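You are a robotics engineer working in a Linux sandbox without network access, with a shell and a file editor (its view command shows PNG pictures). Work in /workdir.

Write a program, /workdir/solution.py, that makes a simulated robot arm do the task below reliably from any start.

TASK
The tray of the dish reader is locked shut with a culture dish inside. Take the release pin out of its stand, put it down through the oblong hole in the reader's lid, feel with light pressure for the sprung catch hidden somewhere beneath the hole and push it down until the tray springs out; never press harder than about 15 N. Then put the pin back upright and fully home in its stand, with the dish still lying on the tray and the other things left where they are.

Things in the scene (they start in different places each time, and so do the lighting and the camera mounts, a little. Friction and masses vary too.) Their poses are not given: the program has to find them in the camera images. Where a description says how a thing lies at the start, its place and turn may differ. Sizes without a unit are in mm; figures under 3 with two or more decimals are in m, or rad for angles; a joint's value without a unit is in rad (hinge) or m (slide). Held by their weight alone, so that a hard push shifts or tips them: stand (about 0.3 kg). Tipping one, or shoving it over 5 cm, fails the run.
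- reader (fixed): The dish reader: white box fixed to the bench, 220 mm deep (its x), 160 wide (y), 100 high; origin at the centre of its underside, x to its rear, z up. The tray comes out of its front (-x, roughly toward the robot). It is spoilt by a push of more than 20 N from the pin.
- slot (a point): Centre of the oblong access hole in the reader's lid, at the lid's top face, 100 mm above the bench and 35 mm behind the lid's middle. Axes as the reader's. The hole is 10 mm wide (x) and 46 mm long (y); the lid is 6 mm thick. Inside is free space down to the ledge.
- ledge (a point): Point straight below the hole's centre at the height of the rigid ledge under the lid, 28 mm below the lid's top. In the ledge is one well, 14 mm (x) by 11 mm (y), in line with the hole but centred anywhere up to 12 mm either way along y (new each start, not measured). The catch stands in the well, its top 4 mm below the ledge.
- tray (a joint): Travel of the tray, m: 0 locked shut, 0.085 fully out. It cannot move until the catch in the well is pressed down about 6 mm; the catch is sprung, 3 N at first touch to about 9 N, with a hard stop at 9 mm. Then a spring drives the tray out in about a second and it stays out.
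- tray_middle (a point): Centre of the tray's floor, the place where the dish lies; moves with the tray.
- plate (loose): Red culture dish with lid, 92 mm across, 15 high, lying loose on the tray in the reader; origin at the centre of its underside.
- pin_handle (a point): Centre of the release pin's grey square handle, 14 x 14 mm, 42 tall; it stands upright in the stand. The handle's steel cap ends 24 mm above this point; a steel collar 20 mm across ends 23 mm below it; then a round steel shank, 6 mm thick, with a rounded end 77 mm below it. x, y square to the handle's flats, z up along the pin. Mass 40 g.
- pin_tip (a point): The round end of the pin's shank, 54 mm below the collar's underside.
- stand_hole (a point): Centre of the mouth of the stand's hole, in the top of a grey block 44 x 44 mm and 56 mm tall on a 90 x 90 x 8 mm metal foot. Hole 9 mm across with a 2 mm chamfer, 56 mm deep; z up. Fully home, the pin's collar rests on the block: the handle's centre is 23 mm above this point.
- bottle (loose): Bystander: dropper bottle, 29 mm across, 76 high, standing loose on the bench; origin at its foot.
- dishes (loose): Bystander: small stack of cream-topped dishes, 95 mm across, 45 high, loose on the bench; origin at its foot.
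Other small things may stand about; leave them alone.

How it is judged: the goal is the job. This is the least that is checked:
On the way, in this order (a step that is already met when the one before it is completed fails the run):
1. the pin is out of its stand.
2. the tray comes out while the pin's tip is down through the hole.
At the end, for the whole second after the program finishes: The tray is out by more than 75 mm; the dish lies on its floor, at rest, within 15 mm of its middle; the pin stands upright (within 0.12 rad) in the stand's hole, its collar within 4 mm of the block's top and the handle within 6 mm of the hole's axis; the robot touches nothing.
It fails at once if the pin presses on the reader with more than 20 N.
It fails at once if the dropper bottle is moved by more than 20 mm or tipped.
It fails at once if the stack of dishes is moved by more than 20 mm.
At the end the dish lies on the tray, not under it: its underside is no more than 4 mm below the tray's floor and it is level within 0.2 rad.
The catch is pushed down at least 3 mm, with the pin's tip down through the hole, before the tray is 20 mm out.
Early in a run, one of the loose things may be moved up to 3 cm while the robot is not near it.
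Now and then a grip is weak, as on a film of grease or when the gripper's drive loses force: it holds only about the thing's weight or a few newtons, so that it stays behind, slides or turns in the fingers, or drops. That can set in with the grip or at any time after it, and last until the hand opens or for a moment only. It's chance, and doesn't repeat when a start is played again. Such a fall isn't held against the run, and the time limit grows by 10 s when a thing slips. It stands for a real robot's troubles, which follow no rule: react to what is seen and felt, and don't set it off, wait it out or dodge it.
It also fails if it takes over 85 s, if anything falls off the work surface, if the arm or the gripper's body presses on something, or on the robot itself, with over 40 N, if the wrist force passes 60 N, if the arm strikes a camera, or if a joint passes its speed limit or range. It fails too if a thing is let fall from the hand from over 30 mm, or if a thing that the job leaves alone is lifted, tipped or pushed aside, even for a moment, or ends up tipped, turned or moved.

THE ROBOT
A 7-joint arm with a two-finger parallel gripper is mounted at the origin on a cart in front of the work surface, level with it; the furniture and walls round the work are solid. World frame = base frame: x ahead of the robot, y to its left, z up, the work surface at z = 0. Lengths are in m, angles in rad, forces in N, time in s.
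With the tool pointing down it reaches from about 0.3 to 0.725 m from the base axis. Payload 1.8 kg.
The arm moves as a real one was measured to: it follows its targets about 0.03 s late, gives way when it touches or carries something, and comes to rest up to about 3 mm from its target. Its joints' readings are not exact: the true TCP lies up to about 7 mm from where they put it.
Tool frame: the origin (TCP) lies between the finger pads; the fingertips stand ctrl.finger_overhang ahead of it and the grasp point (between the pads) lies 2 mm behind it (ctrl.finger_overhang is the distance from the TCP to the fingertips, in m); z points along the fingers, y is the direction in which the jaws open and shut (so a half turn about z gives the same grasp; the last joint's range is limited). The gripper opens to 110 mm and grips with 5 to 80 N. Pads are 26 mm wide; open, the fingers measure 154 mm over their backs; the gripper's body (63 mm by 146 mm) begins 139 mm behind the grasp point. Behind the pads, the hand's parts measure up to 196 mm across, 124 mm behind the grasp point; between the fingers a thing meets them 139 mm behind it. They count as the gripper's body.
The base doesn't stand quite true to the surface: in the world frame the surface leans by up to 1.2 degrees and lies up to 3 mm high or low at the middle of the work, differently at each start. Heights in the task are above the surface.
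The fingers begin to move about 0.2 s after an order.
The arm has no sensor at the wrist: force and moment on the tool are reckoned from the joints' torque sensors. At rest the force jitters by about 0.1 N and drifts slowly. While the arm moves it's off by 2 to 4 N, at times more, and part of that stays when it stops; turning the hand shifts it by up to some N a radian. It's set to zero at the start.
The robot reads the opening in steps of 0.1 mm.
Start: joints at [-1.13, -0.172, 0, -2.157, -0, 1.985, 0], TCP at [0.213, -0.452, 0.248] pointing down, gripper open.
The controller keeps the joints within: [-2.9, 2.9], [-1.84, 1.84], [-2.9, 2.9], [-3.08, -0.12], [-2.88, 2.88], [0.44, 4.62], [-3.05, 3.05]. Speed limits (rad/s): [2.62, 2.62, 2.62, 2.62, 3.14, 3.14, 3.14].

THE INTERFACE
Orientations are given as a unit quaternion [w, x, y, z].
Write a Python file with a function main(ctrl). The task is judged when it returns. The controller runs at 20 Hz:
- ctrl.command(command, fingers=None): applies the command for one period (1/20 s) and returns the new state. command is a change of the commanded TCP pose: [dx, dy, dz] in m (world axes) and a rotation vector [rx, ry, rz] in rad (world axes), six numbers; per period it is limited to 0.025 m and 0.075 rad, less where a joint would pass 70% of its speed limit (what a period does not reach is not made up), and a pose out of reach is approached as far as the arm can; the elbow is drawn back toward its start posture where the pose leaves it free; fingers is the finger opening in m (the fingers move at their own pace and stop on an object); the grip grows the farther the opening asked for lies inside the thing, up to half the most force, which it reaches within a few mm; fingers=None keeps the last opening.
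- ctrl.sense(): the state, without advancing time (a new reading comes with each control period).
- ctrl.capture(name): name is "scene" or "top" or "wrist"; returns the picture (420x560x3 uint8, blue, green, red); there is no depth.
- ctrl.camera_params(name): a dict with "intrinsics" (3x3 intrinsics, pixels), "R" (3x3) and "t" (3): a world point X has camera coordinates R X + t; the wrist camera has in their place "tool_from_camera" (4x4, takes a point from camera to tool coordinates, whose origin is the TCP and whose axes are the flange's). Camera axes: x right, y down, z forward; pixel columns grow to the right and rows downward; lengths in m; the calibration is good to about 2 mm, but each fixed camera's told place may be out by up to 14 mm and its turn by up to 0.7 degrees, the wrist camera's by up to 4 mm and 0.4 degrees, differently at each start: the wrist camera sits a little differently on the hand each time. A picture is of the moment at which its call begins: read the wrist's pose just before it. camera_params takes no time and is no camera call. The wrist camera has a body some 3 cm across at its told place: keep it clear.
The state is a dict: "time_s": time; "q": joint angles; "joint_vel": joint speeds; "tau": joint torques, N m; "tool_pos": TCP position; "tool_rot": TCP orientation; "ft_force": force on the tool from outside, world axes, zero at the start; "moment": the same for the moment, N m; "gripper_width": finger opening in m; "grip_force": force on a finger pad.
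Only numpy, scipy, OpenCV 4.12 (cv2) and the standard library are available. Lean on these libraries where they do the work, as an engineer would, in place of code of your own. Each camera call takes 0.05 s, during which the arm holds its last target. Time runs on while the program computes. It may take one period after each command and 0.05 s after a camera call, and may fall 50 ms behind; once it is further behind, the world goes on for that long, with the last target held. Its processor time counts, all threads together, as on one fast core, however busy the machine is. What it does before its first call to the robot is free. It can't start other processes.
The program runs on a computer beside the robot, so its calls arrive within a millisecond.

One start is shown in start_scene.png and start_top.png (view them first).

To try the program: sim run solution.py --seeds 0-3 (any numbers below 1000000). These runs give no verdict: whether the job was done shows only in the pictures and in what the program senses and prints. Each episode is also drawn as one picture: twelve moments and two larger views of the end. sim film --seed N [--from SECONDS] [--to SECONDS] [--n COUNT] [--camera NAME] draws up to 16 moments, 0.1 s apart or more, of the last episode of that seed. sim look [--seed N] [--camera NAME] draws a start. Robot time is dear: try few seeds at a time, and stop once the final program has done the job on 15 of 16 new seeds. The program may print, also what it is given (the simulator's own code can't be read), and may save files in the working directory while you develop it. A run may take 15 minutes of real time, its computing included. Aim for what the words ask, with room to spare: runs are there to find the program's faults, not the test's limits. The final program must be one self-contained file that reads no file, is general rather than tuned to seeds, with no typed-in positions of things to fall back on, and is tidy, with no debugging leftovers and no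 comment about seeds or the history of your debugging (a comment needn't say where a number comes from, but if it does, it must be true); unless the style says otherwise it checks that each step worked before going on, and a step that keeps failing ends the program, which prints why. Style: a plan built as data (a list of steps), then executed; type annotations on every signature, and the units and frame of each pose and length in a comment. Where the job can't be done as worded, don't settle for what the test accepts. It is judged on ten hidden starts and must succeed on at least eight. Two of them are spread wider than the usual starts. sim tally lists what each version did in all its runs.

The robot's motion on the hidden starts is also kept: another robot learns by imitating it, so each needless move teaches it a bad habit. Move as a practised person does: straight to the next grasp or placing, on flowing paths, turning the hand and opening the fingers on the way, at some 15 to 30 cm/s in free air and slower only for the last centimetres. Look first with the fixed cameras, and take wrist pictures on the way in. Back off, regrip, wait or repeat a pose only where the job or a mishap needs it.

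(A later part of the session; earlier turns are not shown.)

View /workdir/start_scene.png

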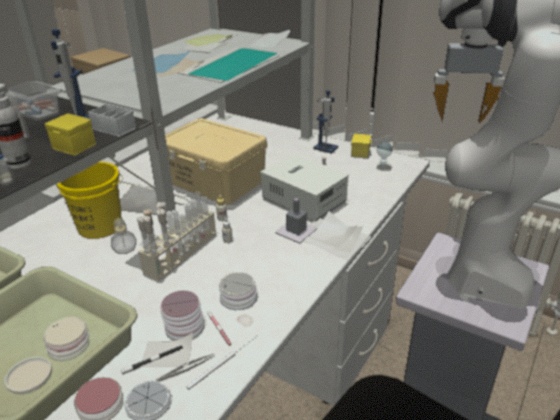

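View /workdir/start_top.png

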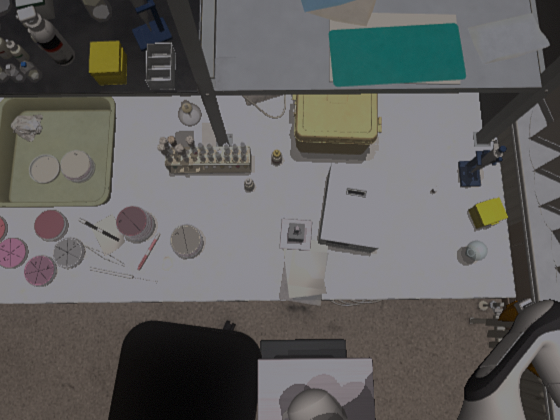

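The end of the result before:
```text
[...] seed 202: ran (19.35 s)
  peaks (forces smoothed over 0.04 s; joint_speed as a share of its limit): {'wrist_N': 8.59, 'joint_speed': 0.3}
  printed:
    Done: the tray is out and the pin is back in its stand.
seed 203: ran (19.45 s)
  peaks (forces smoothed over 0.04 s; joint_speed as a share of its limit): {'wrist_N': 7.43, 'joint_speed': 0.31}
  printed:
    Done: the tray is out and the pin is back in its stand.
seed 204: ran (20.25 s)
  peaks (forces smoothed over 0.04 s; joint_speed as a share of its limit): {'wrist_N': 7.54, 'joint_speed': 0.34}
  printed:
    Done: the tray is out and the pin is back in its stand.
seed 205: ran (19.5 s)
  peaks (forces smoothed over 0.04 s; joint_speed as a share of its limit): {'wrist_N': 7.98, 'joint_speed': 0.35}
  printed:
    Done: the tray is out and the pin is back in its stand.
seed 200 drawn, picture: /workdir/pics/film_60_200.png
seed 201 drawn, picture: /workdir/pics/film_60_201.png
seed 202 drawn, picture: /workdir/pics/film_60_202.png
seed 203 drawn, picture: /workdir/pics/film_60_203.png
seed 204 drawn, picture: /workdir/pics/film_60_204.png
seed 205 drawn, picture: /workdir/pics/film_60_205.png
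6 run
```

```bash
cd /workdir; cat > ends.py <<'EOF'
import sys,glob,cv2,numpy as np
ims=[]
for s in sys.argv[1:]:
    f=sorted(glob.glob(f'pics/film_*_{s}.png'),key=lambda p:int(p.split('_')[1]))[-1]
    im=cv2.imread(f); a=im[675:,:600]; b=im[675:,600:]; c=im[450:675,900:]
    row=np.hstack([cv2.resize(a,(400,300),interpolation=cv2.INTER_AREA),cv2.resize(c[40:190,60:260],(400,300),interpolation=cv2.INTER_CUBIC)])
    cv2.putText(row,s,(5,40),0,1,(0,0,255),2); ims.append(row)
if len(ims)%2: ims.append(ims[0]*0)
cv2.imwrite('ends.png',np.vstack([np.hstack(ims[i:i+2]) for i in range(0,len(ims),2)]))
EOF
python3 ends.py 200 201 202 203 204 205
```

View /workdir/ends.png

View /workdir/pics/film_60_200.png

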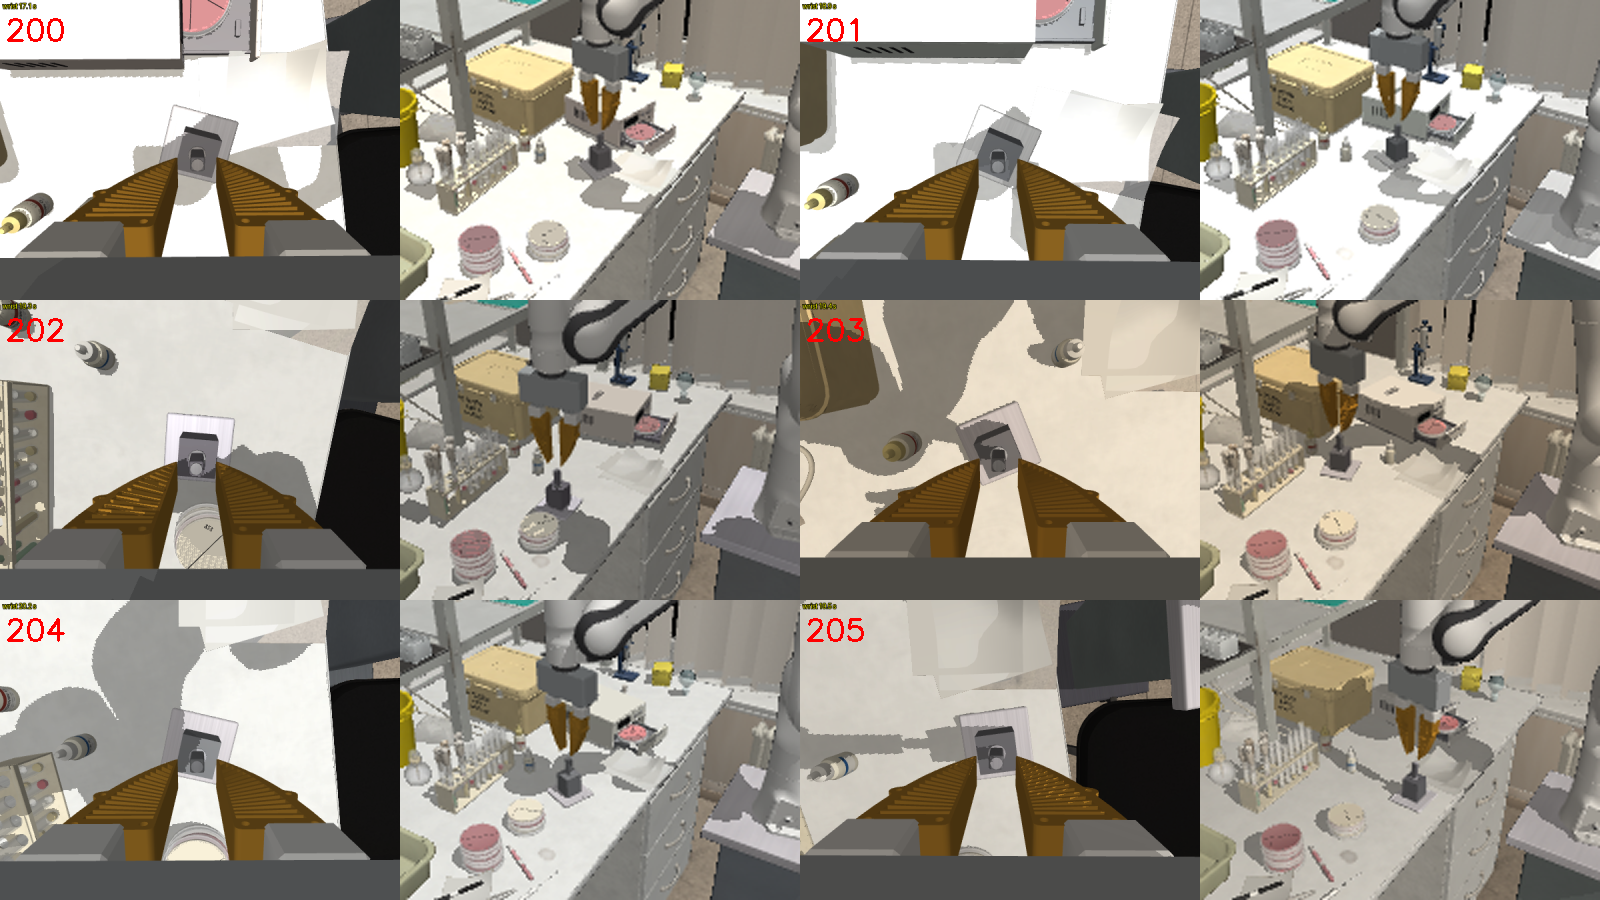

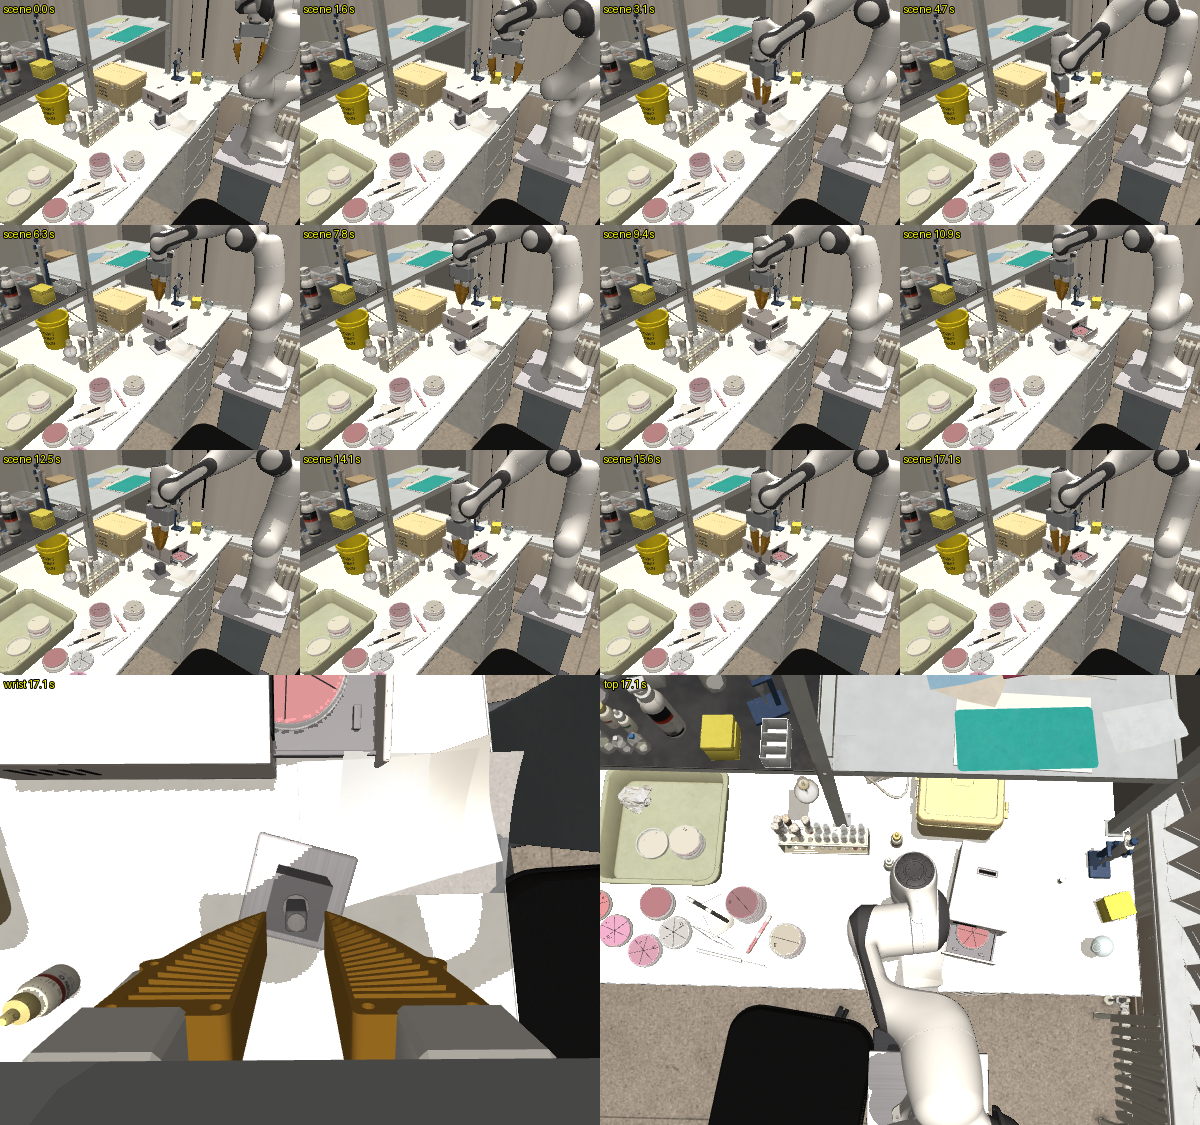

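```bash
cd /workdir; sim run solution.py --seeds 206-210 | grep -v drawn
```

```text
seed 206: ran (20.15 s)
  peaks (forces smoothed over 0.04 s; joint_speed as a share of its limit): {'wrist_N': 7.59, 'joint_speed': 0.36}
  printed:
    Done: the tray is out and the pin is back in its stand.
seed 207: ran (19.7 s)
  peaks (forces smoothed over 0.04 s; joint_speed as a share of its limit): {'wrist_N': 8.64, 'joint_speed': 0.31}
  printed:
    Done: the tray is out and the pin is back in its stand.
seed 208: ran (19.4 s)
  peaks (forces smoothed over 0.04 s; joint_speed as a share of its limit): {'wrist_N': 11.3, 'joint_speed': 0.3}
  printed:
    Done: the tray is out and the pin is back in its stand.
seed 209: ran (23.0 s)
  peaks (forces smoothed over 0.04 s; joint_speed as a share of its limit): {'wrist_N': 8.85, 'joint_speed': 0.35}
  printed:
    5.7 s: could not draw the pin: the pin has left the fingers
    Done: the tray is out and the pin is back in its stand.
seed 210: ran (18.2 s)
  peaks (forces smoothed over 0.04 s; joint_speed as a share of its limit): {'wrist_N': 7.26, 'joint_speed': 0.32}
  printed:
    Done: the tray is out and the pin is back in its stand.
5 run
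```

```bash
cd /workdir; sim run solution.py --seeds 211-215 | grep -v drawn; python3 ends.py 206 207 208 209 210 211 212 213 214 215; sim tally | tail -15
```

View /workdir/ends.png

```text
seed 211: ran (26.55 s)
  peaks (forces smoothed over 0.04 s; joint_speed as a share of its limit): {'wrist_N': 9.1, 'joint_speed': 0.27}
  printed:
    7.5 s: could not enter the slot: the pin did not go through the slot to the ledge
    Done: the tray is out and the pin is back in its stand.
seed 212: ran (19.3 s)
  peaks (forces smoothed over 0.04 s; joint_speed as a share of its limit): {'wrist_N': 8.86, 'joint_speed': 0.29}
  printed:
    Done: the tray is out and the pin is back in its stand.
seed 213: ran (18.6 s)
  peaks (forces smoothed over 0.04 s; joint_speed as a share of its limit): {'wrist_N': 8.06, 'joint_speed': 0.31}
  printed:
    Done: the tray is out and the pin is back in its stand.
seed 214: ran (20.75 s)
  peaks (forces smoothed over 0.04 s; joint_speed as a share of its limit): {'wrist_N': 11.18, 'joint_speed': 0.3}
  printed:
    Done: the tray is out and the pin is back in its stand.
seed 215: ran (19.5 s)
  peaks (forces smoothed over 0.04 s; joint_speed as a share of its limit): {'wrist_N': 9.86, 'joint_speed': 0.34}
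  printed:
    Done: the tray is out and the pin is back in its stand.
5 run
versions 1-6: 11 runs
version 7, dev.py: 4 runs, on seeds 2-5; peak wrist force 8 N, highest fall 100 mm, largest shift of a thing to be left alone 0 mm
version 8, dev.py: 4 runs, on seeds 2-5; peak wrist force 60 N, highest fall 111 mm, largest shift of a thing to be left alone 0 mm
version 9, dev.py: 2 runs, on seeds 2-3; peak wrist force 30 N, highest fall 111 mm, largest shift of a thing to be left alone 0 mm
version 10, dev.py: 1 runs, on seeds 3; peak wrist force 4 N, highest fall 111 mm, largest shift of a thing to be left alone 0 mm
version 11, dev.py: 6 runs, on seeds 6-11; peak wrist force 9 N, highest fall 0 mm, largest shift of a thing to be left alone 0 mm
version 12, dev.py: 1 runs, on seeds 3; peak wrist force 10 N, highest fall 111 mm, largest shift of a thing to be left alone 0 mm
version 13, dev.py: 6 runs, on seeds 12-17; peak wrist force 9 N, highest fall 0 mm, largest shift of a thing to be left alone 0 mm
version 14, dev.py: 6 runs, on seeds 15-20; peak wrist force 9 N, highest fall 0 mm, largest shift of a thing to be left alone 0 mm
version 15, dev.py: 8 runs, on seeds 20-27; peak wrist force 10 N, highest fall 0 mm, largest shift of a thing to be left alone 0 mm
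version 16, dev.py: 4 runs, on seeds 2-5; peak wrist force 19 N, highest fall 100 mm, largest shift of a thing to be left alone 0 mm
version 17, dev.py: 1 runs, on seeds 4; peak wrist force 9 N, highest fall 4 mm, largest shift of a thing to be left alone 0 mm
version 18, solution.py as it stands: 16 runs, on seeds 200-215; peak wrist force 11 N, highest fall 8 mm, largest shift of a thing to be left alone 0 mm
```

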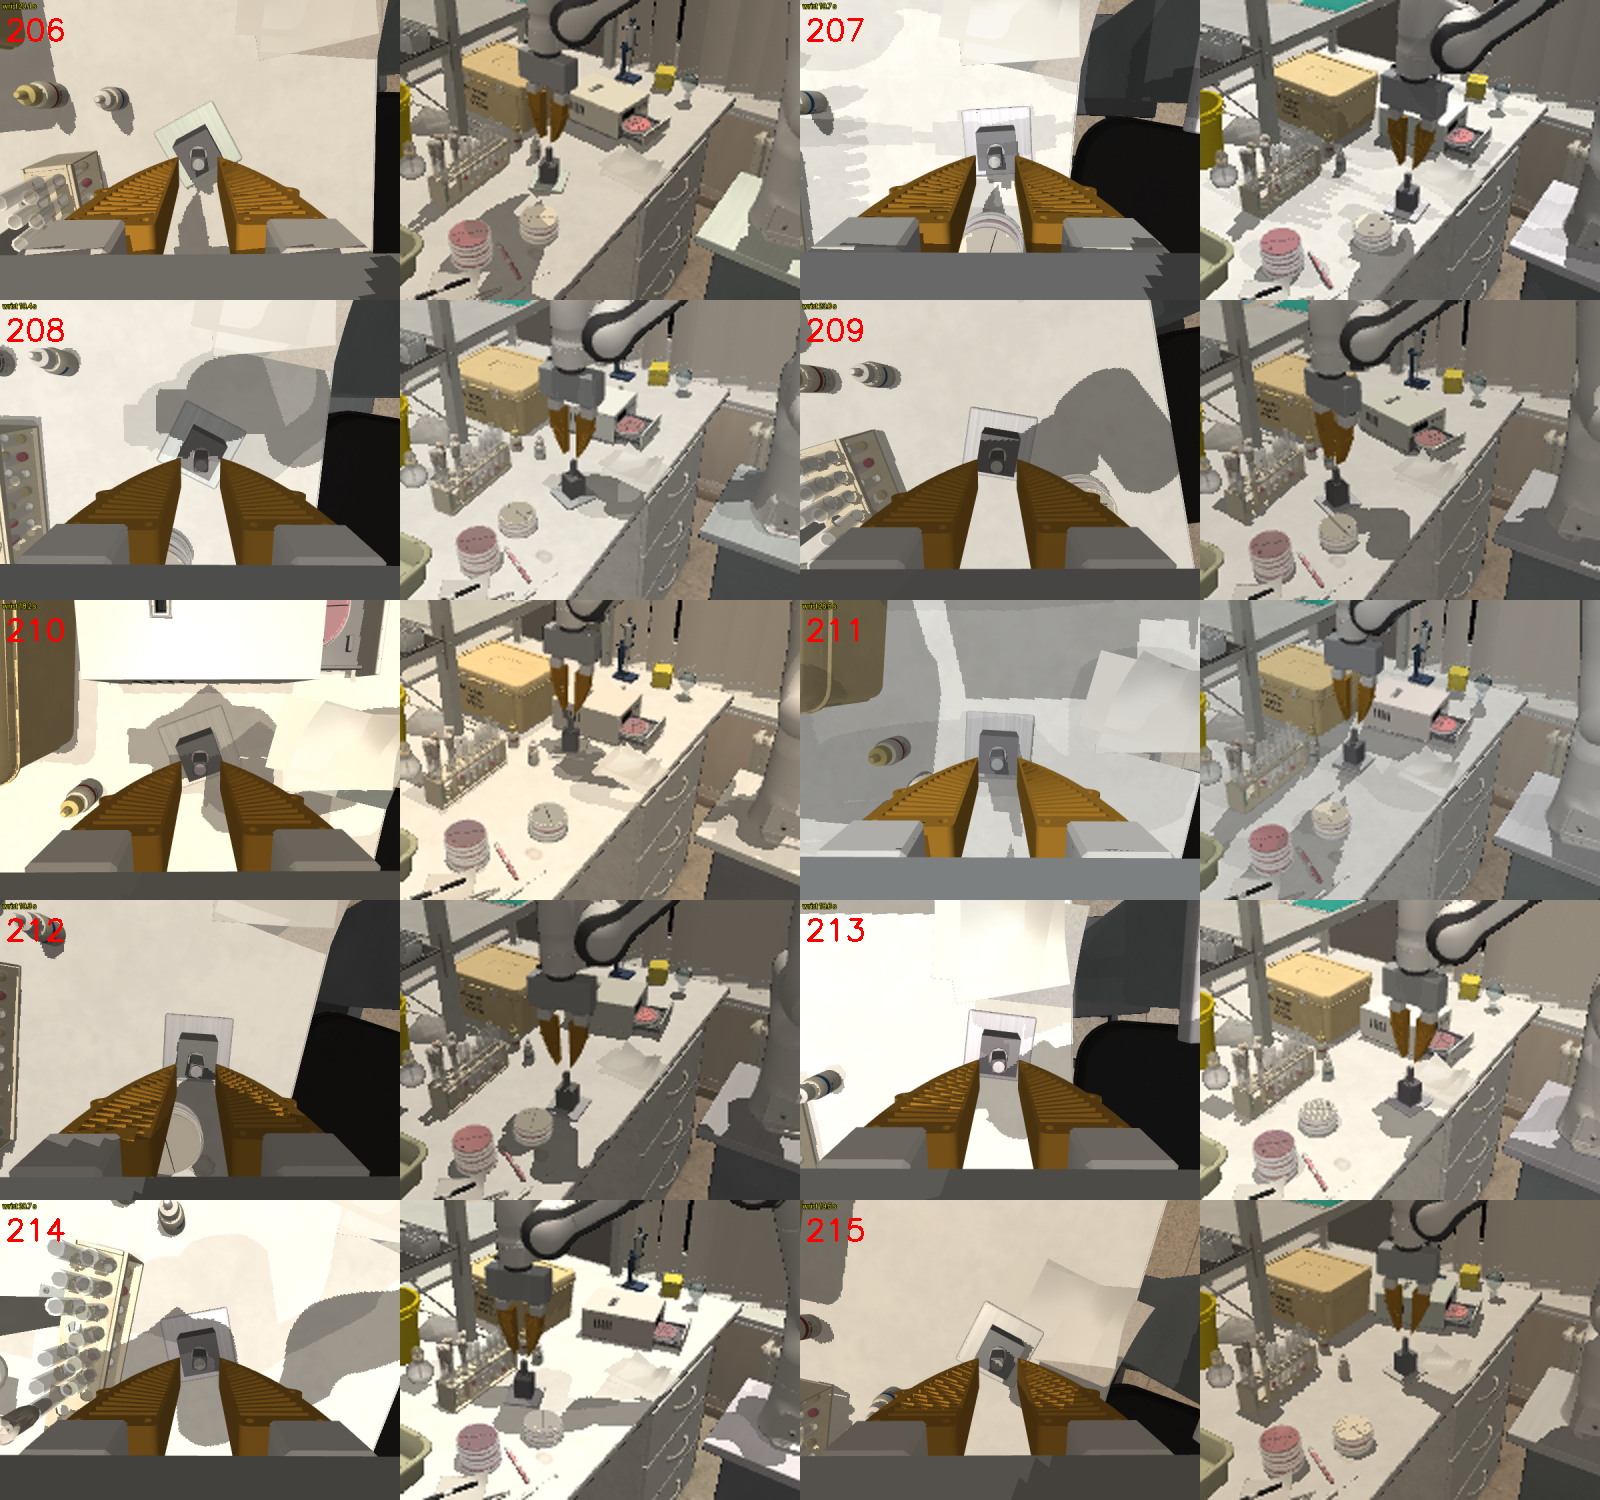

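```bash
cd /workdir; a=$(sim film --seed 211 --from 4.6 --to 7.6 --n 16 --camera wrist | grep -o '/workdir.*png'); cp $a f211.png; b=$(sim film --seed 209 --from 4.6 --to 6.7 --n 8 --camera wrist | grep -o '/workdir.*png'); cp $b f209.png
```

View /workdir/f211.png

View /workdir/f209.png

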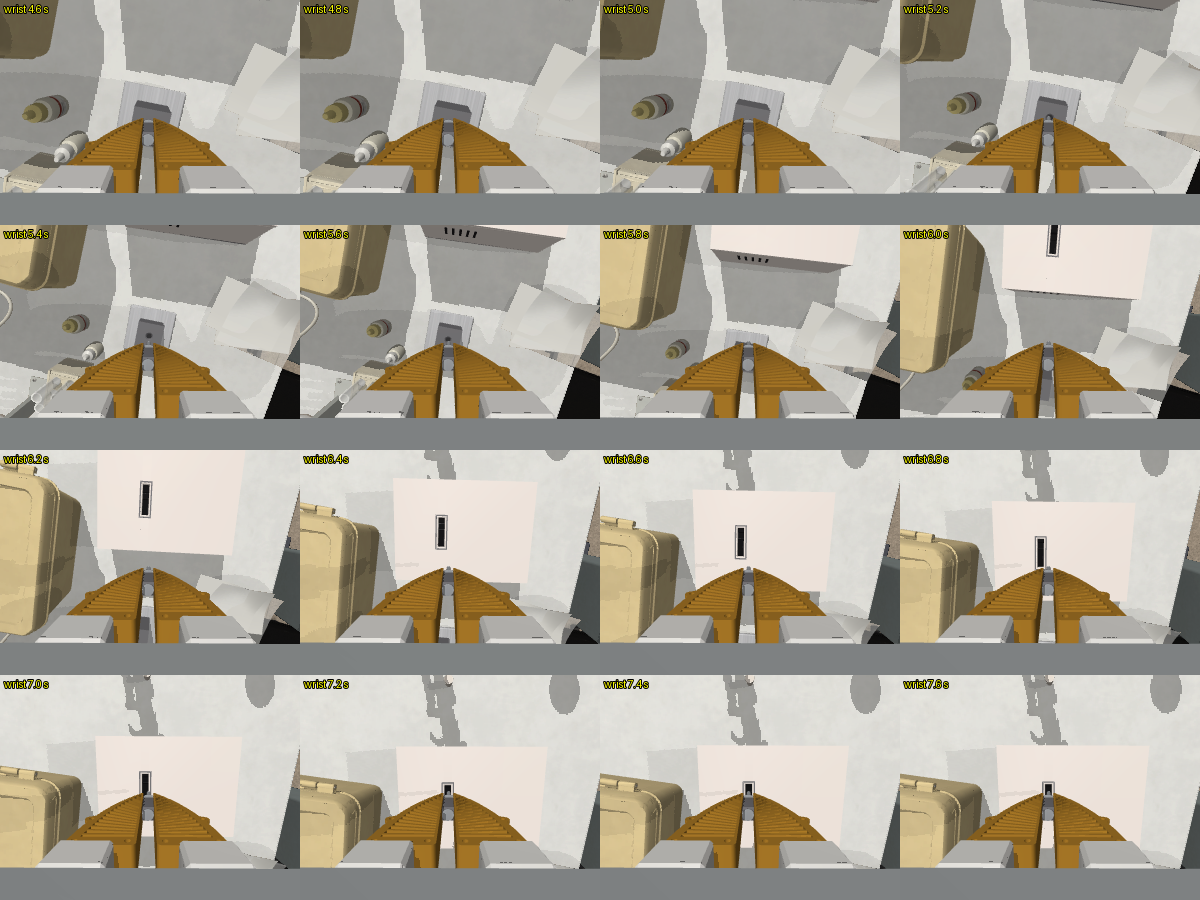

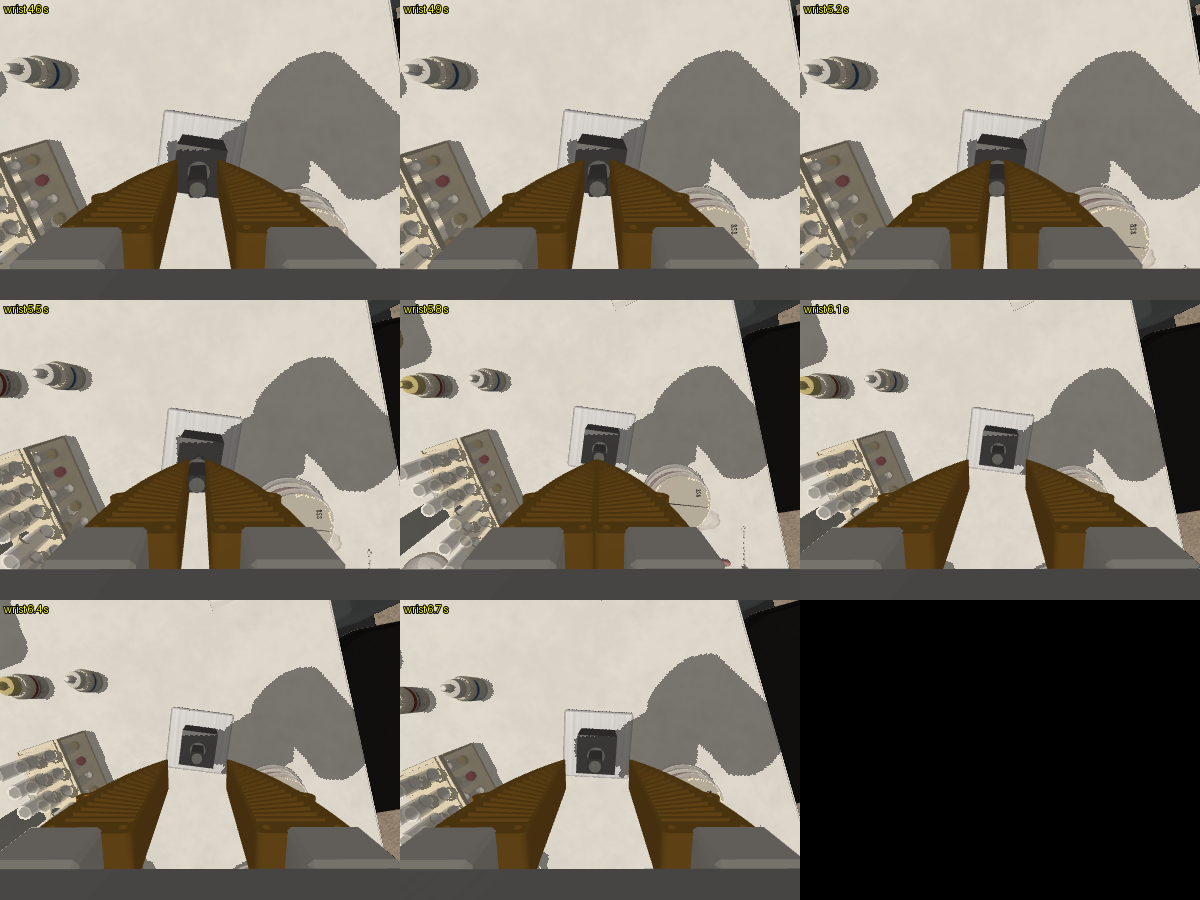

